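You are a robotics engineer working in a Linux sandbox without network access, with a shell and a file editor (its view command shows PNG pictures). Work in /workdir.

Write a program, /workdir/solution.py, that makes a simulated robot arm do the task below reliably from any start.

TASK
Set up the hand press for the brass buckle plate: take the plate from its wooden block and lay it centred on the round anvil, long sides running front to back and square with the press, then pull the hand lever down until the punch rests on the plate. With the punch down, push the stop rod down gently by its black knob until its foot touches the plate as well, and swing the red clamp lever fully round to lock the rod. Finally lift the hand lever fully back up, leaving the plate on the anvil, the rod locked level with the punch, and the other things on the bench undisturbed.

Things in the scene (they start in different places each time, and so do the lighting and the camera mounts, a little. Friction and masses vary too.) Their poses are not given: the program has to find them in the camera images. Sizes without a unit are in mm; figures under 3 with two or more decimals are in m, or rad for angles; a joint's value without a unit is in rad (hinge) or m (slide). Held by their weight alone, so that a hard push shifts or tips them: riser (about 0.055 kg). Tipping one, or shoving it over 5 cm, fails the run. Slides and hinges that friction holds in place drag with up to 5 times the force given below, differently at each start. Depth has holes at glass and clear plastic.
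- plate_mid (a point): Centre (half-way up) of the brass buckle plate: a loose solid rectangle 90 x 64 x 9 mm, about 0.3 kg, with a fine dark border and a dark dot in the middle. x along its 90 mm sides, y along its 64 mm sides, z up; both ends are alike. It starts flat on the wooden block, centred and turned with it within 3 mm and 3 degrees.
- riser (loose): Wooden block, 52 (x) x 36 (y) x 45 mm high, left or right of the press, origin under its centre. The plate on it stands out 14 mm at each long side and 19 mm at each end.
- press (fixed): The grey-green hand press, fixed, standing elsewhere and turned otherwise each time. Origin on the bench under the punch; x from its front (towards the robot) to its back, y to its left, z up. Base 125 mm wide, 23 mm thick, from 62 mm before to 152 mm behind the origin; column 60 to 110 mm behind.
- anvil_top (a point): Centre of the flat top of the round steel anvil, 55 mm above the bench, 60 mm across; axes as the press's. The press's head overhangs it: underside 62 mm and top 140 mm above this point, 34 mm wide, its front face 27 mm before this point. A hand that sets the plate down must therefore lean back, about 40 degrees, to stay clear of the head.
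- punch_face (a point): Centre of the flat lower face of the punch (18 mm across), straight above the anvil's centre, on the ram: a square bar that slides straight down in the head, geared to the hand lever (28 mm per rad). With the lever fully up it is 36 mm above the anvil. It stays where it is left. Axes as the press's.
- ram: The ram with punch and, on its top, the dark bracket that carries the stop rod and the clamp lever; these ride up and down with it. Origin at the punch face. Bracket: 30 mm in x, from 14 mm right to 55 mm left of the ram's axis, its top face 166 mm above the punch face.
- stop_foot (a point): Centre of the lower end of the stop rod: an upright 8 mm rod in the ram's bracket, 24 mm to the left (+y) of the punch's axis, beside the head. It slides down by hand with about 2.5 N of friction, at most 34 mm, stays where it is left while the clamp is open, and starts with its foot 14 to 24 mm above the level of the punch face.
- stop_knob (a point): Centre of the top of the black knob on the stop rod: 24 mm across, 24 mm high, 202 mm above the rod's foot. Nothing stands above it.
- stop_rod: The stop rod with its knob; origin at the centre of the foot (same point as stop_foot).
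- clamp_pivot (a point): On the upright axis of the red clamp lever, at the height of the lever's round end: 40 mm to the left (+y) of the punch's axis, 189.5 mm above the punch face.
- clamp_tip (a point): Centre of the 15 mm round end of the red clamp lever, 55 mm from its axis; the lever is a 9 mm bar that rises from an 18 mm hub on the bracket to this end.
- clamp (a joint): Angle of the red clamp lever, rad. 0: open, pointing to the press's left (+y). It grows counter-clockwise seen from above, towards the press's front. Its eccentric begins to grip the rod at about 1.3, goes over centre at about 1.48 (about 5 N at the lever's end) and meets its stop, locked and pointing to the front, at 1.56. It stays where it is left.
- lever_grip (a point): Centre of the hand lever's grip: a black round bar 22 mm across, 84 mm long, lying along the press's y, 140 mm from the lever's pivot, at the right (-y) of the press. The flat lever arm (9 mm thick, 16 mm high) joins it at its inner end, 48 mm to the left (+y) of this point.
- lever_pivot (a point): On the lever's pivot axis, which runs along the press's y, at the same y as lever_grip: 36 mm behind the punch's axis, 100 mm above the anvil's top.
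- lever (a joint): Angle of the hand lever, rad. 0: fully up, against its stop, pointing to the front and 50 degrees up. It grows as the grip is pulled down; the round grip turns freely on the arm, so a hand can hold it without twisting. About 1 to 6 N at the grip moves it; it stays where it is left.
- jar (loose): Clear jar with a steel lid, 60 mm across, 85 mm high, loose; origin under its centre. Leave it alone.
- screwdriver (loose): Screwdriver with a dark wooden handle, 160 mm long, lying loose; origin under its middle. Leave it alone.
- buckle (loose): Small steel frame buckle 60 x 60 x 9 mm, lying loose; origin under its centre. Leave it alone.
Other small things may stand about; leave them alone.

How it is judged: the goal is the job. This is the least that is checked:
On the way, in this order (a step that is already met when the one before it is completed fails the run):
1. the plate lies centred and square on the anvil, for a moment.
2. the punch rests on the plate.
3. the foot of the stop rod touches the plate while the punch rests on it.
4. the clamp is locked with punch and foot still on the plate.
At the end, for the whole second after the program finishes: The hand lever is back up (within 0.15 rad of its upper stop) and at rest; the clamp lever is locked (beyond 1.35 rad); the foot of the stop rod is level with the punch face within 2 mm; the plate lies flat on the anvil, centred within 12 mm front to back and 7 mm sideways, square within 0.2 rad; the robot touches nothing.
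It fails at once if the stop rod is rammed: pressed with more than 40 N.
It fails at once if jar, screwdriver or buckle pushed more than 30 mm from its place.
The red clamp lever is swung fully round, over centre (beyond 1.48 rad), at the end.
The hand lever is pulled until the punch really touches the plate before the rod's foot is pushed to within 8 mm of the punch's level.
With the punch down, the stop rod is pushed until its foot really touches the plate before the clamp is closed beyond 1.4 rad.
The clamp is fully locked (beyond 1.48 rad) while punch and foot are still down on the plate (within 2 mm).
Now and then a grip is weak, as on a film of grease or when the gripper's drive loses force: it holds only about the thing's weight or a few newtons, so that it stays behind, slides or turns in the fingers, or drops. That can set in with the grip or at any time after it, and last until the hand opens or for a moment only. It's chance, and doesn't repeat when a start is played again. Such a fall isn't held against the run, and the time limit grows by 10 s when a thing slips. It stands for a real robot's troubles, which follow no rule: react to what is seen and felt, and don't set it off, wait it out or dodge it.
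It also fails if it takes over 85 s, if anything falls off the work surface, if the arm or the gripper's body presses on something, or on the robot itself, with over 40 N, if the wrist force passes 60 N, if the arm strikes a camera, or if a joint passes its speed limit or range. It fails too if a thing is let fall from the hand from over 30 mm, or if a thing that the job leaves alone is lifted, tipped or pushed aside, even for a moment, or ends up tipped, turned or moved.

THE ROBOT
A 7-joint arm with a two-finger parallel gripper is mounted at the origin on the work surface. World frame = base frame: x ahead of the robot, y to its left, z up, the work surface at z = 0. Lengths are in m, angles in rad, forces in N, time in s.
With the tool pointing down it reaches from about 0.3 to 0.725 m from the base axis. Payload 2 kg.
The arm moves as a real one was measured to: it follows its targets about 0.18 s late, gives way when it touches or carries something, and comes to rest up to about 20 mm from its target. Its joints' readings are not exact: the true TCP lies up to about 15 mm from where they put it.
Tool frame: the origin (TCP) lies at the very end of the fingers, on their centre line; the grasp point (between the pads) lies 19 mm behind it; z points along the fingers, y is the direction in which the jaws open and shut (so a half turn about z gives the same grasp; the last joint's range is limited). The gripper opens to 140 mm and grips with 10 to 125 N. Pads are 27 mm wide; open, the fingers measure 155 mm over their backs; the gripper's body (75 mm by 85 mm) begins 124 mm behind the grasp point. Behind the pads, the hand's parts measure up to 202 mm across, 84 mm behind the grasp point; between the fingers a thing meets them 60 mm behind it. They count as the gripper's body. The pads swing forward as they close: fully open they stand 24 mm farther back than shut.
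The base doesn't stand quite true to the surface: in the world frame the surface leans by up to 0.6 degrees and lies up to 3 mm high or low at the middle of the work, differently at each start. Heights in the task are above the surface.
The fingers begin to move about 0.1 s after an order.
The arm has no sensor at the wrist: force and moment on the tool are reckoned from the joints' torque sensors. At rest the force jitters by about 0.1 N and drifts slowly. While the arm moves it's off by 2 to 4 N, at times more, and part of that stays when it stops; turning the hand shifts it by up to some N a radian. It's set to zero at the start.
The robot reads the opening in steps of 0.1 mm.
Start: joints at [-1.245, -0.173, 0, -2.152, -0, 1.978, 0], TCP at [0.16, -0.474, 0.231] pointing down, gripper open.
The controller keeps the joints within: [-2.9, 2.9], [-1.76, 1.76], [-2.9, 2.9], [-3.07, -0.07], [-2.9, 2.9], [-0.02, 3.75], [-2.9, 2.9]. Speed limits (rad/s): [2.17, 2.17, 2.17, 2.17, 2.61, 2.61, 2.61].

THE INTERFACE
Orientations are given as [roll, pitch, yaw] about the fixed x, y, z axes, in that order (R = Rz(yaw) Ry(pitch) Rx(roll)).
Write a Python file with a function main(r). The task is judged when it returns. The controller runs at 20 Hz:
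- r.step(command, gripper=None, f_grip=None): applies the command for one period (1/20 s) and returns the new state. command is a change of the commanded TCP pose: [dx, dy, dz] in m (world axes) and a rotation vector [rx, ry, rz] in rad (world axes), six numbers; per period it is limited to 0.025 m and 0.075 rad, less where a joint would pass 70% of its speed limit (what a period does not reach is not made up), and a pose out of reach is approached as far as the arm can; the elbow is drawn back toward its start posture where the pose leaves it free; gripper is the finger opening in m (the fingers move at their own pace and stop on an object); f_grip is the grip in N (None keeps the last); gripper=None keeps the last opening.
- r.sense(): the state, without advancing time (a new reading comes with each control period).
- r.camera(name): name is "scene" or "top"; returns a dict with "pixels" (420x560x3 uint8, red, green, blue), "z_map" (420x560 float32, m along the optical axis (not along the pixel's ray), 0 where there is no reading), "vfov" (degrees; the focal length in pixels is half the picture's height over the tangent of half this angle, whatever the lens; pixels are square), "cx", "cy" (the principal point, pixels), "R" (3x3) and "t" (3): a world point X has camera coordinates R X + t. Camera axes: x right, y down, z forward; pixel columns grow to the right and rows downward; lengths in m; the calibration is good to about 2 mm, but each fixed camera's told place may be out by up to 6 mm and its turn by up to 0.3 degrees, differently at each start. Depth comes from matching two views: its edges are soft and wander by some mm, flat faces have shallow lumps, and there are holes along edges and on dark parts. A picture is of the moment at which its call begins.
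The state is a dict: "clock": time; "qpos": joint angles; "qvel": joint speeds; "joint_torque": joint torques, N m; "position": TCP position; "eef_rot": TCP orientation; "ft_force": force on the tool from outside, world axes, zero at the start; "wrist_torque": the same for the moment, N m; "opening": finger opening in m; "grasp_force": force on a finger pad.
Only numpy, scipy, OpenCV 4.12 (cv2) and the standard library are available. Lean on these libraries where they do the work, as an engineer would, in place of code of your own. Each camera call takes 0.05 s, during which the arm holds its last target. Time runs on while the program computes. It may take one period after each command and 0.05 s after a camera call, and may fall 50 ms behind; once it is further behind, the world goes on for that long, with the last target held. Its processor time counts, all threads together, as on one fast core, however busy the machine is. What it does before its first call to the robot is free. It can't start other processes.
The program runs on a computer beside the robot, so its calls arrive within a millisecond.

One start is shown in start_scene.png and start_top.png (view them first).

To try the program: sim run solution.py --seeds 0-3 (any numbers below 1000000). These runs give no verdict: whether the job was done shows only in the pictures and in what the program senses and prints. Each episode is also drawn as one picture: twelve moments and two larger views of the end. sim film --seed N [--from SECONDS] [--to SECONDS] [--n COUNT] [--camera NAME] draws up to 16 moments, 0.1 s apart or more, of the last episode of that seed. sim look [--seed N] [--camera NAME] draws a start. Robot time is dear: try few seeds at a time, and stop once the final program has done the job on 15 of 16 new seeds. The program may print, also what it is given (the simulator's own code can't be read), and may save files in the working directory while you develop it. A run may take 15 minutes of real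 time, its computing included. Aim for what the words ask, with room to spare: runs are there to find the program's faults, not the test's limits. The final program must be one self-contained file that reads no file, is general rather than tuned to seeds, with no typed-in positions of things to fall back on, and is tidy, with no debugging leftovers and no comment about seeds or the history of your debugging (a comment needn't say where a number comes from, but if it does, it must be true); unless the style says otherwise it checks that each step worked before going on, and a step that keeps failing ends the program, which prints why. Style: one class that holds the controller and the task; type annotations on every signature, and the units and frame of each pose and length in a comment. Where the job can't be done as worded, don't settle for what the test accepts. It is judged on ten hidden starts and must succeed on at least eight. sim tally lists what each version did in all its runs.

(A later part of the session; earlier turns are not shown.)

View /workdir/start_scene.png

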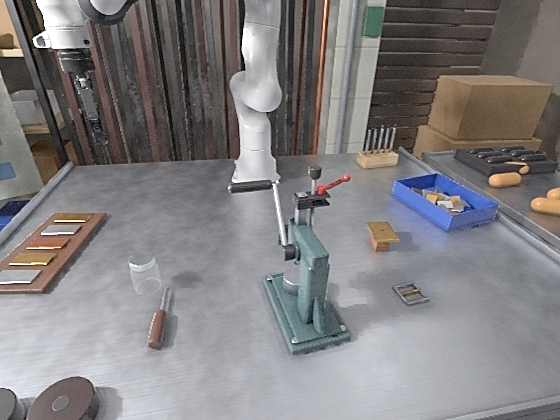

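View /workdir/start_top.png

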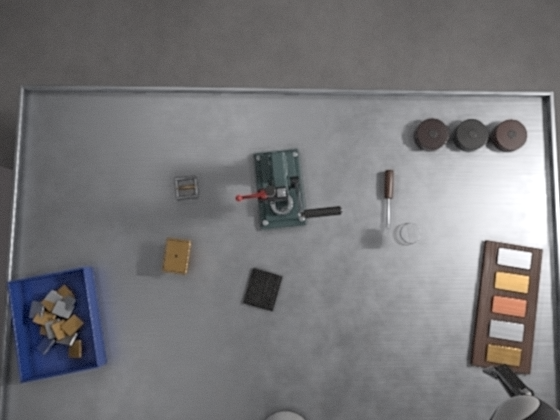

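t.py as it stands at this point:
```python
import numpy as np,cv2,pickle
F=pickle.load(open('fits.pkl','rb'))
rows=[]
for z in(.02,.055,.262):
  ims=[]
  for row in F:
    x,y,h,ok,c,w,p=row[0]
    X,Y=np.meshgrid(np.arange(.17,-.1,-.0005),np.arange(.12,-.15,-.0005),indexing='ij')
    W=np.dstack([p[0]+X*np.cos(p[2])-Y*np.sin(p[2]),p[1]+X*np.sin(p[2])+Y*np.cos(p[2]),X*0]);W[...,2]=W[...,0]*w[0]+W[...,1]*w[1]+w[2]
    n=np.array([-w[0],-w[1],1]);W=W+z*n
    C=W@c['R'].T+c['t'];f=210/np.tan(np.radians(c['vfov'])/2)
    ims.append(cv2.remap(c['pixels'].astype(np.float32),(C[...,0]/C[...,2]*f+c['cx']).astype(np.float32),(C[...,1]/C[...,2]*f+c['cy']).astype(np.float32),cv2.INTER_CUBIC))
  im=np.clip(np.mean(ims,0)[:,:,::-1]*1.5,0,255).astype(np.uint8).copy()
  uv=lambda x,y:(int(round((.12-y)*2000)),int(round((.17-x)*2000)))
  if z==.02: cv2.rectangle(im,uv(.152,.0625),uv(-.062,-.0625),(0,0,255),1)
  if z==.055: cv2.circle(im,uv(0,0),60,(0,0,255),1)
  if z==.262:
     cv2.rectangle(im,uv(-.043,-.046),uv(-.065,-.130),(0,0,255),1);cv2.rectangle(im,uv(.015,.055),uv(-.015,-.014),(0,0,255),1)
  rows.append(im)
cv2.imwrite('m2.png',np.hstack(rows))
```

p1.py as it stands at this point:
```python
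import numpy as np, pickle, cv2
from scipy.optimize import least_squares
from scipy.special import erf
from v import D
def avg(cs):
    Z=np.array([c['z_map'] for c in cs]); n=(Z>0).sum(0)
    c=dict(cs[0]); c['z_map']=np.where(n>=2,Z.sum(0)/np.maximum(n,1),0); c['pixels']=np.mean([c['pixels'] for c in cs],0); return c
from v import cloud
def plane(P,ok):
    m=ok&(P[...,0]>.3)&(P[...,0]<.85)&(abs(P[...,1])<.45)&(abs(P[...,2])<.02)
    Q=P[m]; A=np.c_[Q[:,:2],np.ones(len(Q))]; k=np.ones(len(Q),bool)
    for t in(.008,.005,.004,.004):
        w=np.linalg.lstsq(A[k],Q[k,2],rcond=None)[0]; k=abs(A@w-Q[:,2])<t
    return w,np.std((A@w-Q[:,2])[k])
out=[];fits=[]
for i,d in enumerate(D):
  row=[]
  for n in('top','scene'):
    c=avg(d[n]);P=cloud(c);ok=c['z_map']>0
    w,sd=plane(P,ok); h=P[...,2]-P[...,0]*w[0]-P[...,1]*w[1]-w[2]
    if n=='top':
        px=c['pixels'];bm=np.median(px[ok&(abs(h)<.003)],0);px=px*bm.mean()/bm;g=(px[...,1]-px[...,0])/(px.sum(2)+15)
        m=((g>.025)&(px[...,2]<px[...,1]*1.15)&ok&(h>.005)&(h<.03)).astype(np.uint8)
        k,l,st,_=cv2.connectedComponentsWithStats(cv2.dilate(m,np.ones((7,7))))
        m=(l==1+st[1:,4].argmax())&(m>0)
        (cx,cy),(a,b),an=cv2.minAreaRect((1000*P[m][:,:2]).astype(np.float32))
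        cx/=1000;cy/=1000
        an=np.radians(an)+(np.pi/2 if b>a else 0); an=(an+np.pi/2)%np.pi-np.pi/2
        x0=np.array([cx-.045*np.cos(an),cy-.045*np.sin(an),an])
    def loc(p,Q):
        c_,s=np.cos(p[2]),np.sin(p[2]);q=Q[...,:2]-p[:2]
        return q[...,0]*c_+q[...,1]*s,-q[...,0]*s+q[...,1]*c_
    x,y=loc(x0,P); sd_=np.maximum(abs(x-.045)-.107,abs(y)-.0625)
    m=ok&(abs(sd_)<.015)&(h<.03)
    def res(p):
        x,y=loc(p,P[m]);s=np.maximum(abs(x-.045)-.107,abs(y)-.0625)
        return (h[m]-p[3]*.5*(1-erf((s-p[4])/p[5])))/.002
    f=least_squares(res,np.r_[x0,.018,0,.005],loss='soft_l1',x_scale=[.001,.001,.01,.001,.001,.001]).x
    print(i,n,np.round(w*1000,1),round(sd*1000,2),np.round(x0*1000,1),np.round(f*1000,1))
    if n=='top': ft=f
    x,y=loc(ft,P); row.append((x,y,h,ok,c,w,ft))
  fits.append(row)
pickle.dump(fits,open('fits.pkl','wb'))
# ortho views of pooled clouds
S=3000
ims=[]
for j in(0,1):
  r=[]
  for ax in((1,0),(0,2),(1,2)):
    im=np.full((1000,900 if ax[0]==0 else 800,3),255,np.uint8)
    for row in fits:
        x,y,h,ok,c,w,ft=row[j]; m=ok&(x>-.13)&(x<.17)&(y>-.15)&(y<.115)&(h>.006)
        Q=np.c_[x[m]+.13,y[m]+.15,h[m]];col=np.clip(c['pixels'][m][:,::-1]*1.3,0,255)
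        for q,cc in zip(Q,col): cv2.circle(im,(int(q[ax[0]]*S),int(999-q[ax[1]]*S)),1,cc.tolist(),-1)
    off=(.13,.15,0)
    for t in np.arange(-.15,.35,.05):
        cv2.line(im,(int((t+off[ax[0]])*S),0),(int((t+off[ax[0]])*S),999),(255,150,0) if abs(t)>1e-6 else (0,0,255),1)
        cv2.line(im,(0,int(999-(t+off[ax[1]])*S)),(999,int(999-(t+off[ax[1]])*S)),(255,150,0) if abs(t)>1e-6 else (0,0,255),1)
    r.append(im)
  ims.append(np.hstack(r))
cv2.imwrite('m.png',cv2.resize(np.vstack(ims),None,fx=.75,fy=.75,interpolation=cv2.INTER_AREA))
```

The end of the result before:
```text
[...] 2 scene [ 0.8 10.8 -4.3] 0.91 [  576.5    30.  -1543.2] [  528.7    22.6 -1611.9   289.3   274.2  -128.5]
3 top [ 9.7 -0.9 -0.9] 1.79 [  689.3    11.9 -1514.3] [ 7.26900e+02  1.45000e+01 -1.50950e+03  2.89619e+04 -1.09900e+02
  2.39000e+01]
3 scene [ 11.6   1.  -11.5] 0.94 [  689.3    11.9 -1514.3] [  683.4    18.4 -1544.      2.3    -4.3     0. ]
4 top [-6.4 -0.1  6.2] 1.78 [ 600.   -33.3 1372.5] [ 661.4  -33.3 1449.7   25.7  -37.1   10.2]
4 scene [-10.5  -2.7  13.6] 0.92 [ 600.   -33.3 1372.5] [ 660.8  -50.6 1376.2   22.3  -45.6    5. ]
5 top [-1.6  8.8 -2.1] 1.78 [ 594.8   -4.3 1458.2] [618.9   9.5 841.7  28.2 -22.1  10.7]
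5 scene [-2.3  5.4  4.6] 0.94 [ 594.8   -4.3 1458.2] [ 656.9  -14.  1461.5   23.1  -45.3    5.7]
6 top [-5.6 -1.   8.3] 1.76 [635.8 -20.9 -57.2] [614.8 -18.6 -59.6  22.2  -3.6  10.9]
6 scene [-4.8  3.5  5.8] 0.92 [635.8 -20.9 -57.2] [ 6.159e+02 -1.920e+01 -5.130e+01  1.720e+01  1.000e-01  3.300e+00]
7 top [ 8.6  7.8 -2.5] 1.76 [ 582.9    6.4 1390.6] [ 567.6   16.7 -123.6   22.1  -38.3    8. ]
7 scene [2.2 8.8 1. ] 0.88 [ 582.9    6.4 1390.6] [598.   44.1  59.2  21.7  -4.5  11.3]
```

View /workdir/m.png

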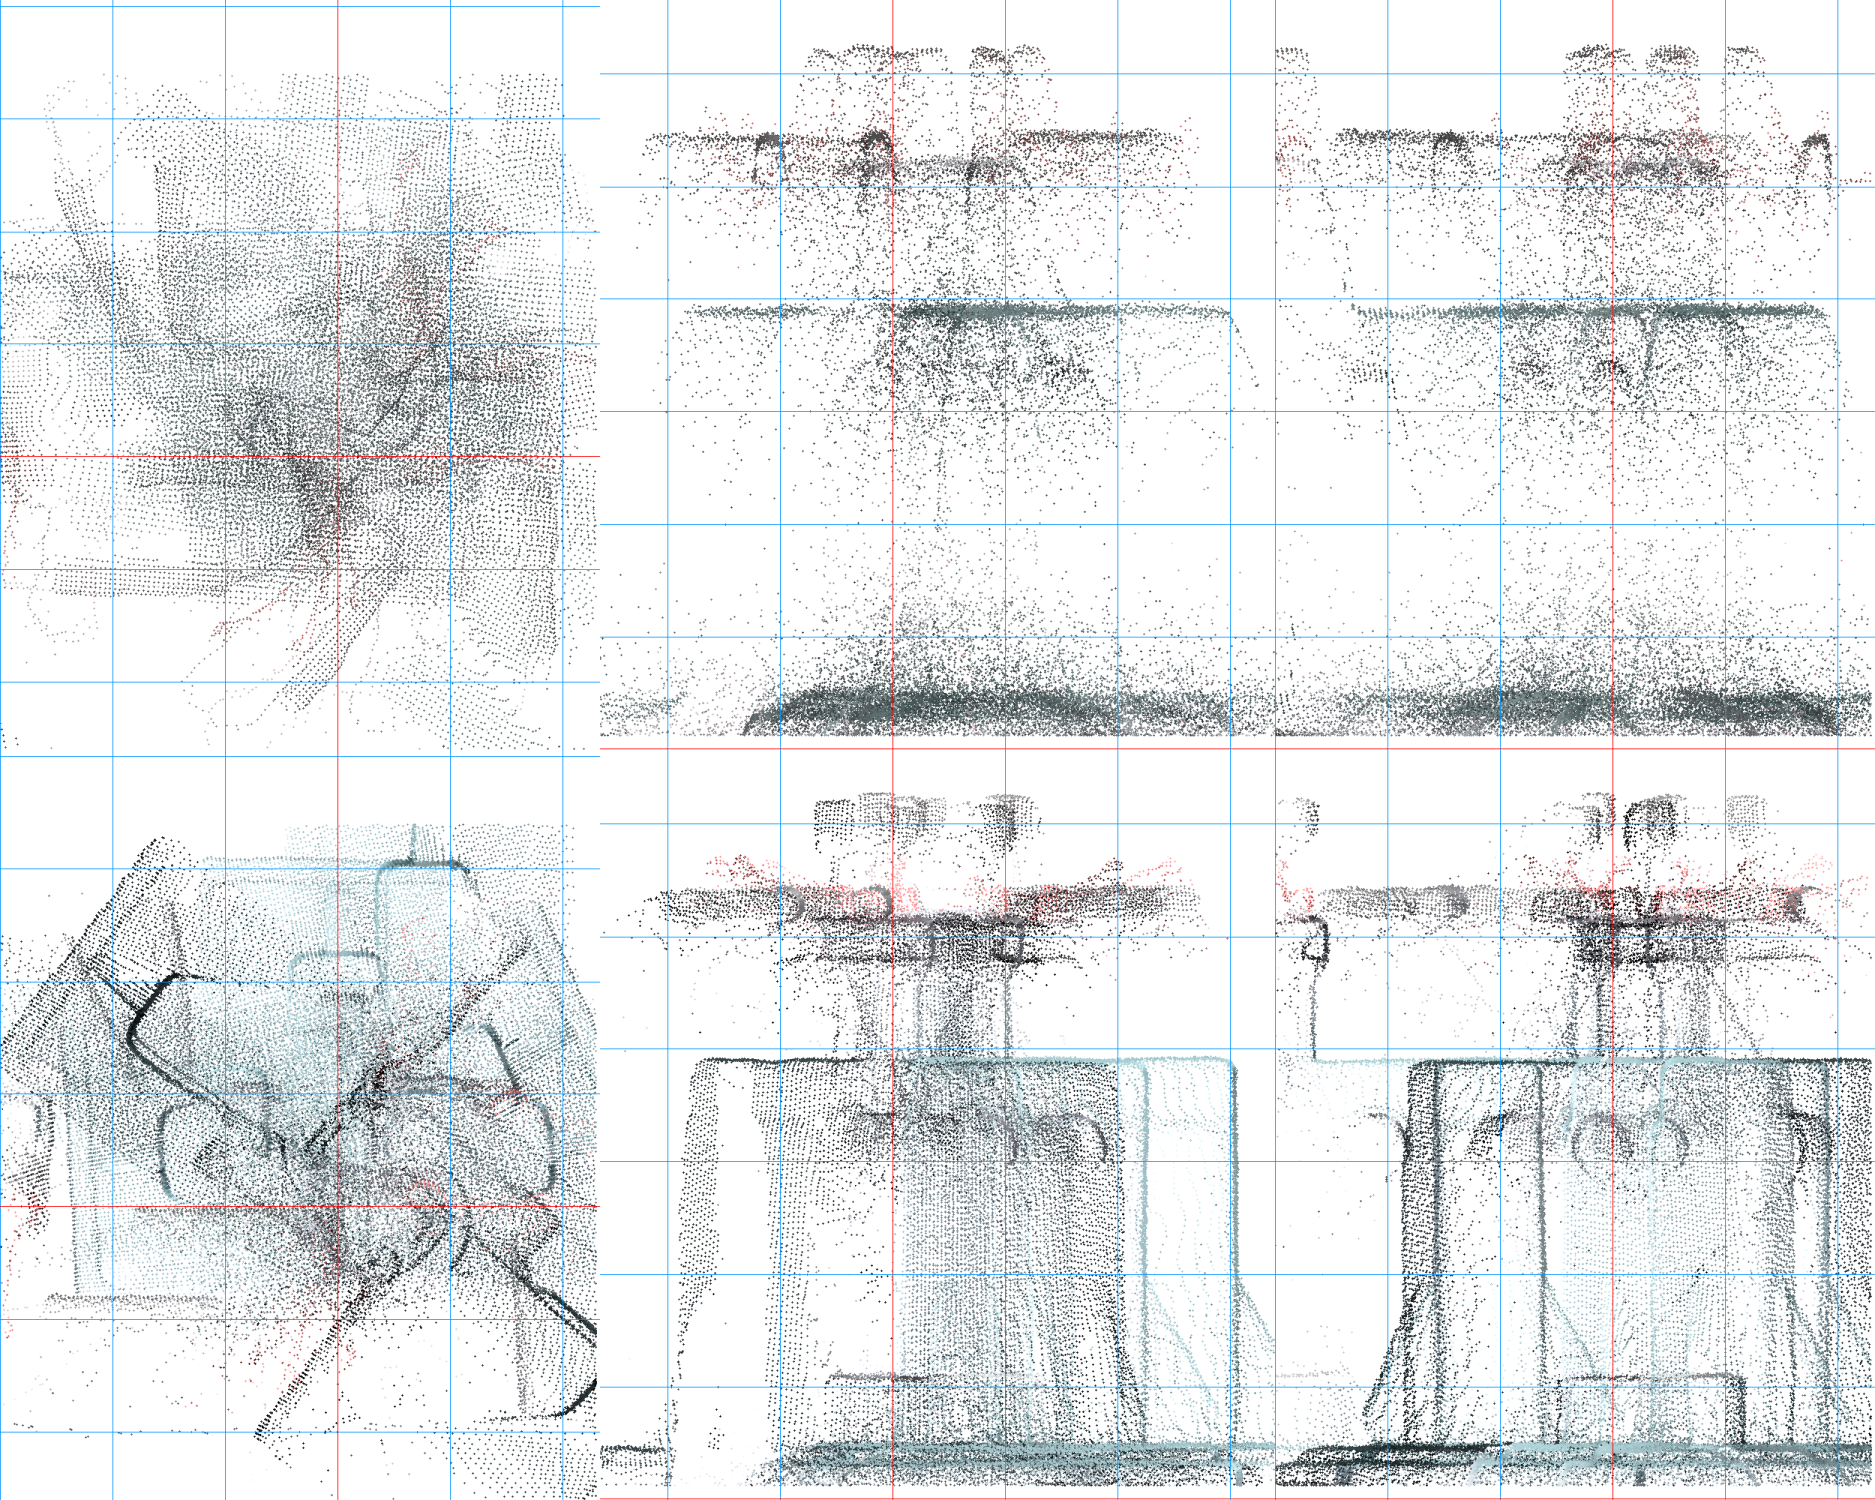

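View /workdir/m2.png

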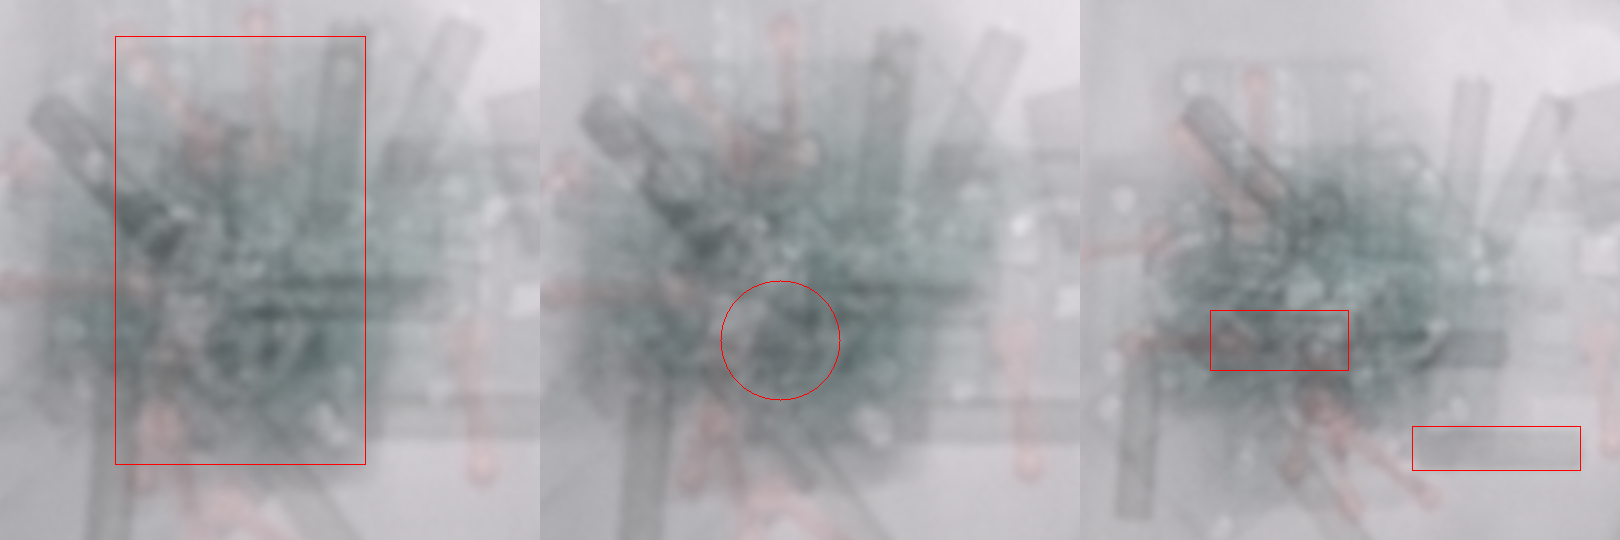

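```bash
cd /workdir; python3 - <<'E'
s=open('p1.py').read()
s=s.replace("&ok&(h>.005)&(h<.03)","&(h>-.02)")
s=s.replace("        (cx,cy),","        C=-c['R'].T@c['t'];cc=dict(c);cc['z_map']=np.ones((420,560));ray=cloud(cc)-C;Pb=C+ray*((.018+w[2]+.6*w[0]-C[2])/ray[...,2])[...,None]\n        (cx,cy),").replace("1000*P[m]","1000*Pb[m]")
open('p1.py','w').write(s)
E
python3 p1.py; python3 t.py
```

View /workdir/m2.png

```text
0 top [-0.6  6.3  6.9] 1.74 [ 622.1  -25.8 -207.4] [ 6.238e+02 -2.580e+01 -2.138e+02  1.840e+01 -5.000e-01  5.900e+00]
0 scene [-4.4  9.2 10.6] 0.93 [ 622.1  -25.8 -207.4] [ 616.5  -30.1 -211.1   17.6   -0.     3.5]
1 top [-10.6   3.8   4.9] 1.77 [605.4  61.7 199.1] [606.4  62.8 213.5  17.   -0.8   5.2]
1 scene [-8.4  0.9  1.8] 0.9 [605.4  61.7 199.1] [6.106e+02 5.100e+01 1.991e+02 2.170e+01 2.000e-01 7.900e+00]
2 top [ 4.1  7.5 -2.9] 1.8 [ 603.6  -24.3 -185. ] [ 6.049e+02 -2.480e+01 -1.765e+02  1.770e+01 -4.000e-01  5.500e+00]
2 scene [ 0.8 10.8 -4.3] 0.91 [ 603.6  -24.3 -185. ] [ 5.954e+02 -2.140e+01 -1.793e+02  1.670e+01  4.000e-01  3.100e+00]
3 top [ 9.7 -0.9 -0.9] 1.79 [589.  -35.7  24.2] [ 5.883e+02 -3.490e+01  4.540e+01  1.790e+01  2.000e-01  6.200e+00]
3 scene [ 11.6   1.  -11.5] 0.94 [589.  -35.7  24.2] [ 5.895e+02 -3.110e+01  3.400e+01  1.740e+01 -1.000e-01  2.800e+00]
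4 top [-6.4 -0.1  6.2] 1.78 [ 633.2    4.3 -196.2] [ 635.5    6.1 -194.9   17.9   -1.1    6.5]
4 scene [-10.5  -2.7  13.6] 0.92 [ 633.2    4.3 -196.2] [ 6.322e+02  1.000e-01 -1.851e+02  1.770e+01 -2.000e-01  3.500e+00]
5 top [-1.6  8.8 -2.1] 1.78 [ 626.5   36.2 -100.1] [ 6.299e+02  3.700e+01 -1.066e+02  1.820e+01 -6.000e-01  6.600e+00]
5 scene [-2.3  5.4  4.6] 0.94 [ 626.5   36.2 -100.1] [ 631.1   33.4 -100.1   17.9    0.     3.2]
6 top [-5.6 -1.   8.3] 1.76 [611.2 -20.  -52.4] [ 6.127e+02 -1.920e+01 -5.150e+01  1.780e+01 -4.000e-01  6.200e+00]
6 scene [-4.8  3.5  5.8] 0.92 [611.2 -20.  -52.4] [ 6.162e+02 -1.920e+01 -5.200e+01  1.800e+01 -1.000e-01  3.300e+00]
7 top [ 8.6  7.8 -2.5] 1.76 [ 619.1   46.6 -123.4] [ 620.1   47.7 -127.    18.1   -0.     6.5]
7 scene [2.2 8.8 1. ] 0.88 [ 619.1   46.6 -123.4] [ 614.5   52.7 -131.3   17.     0.7    2.6]
```

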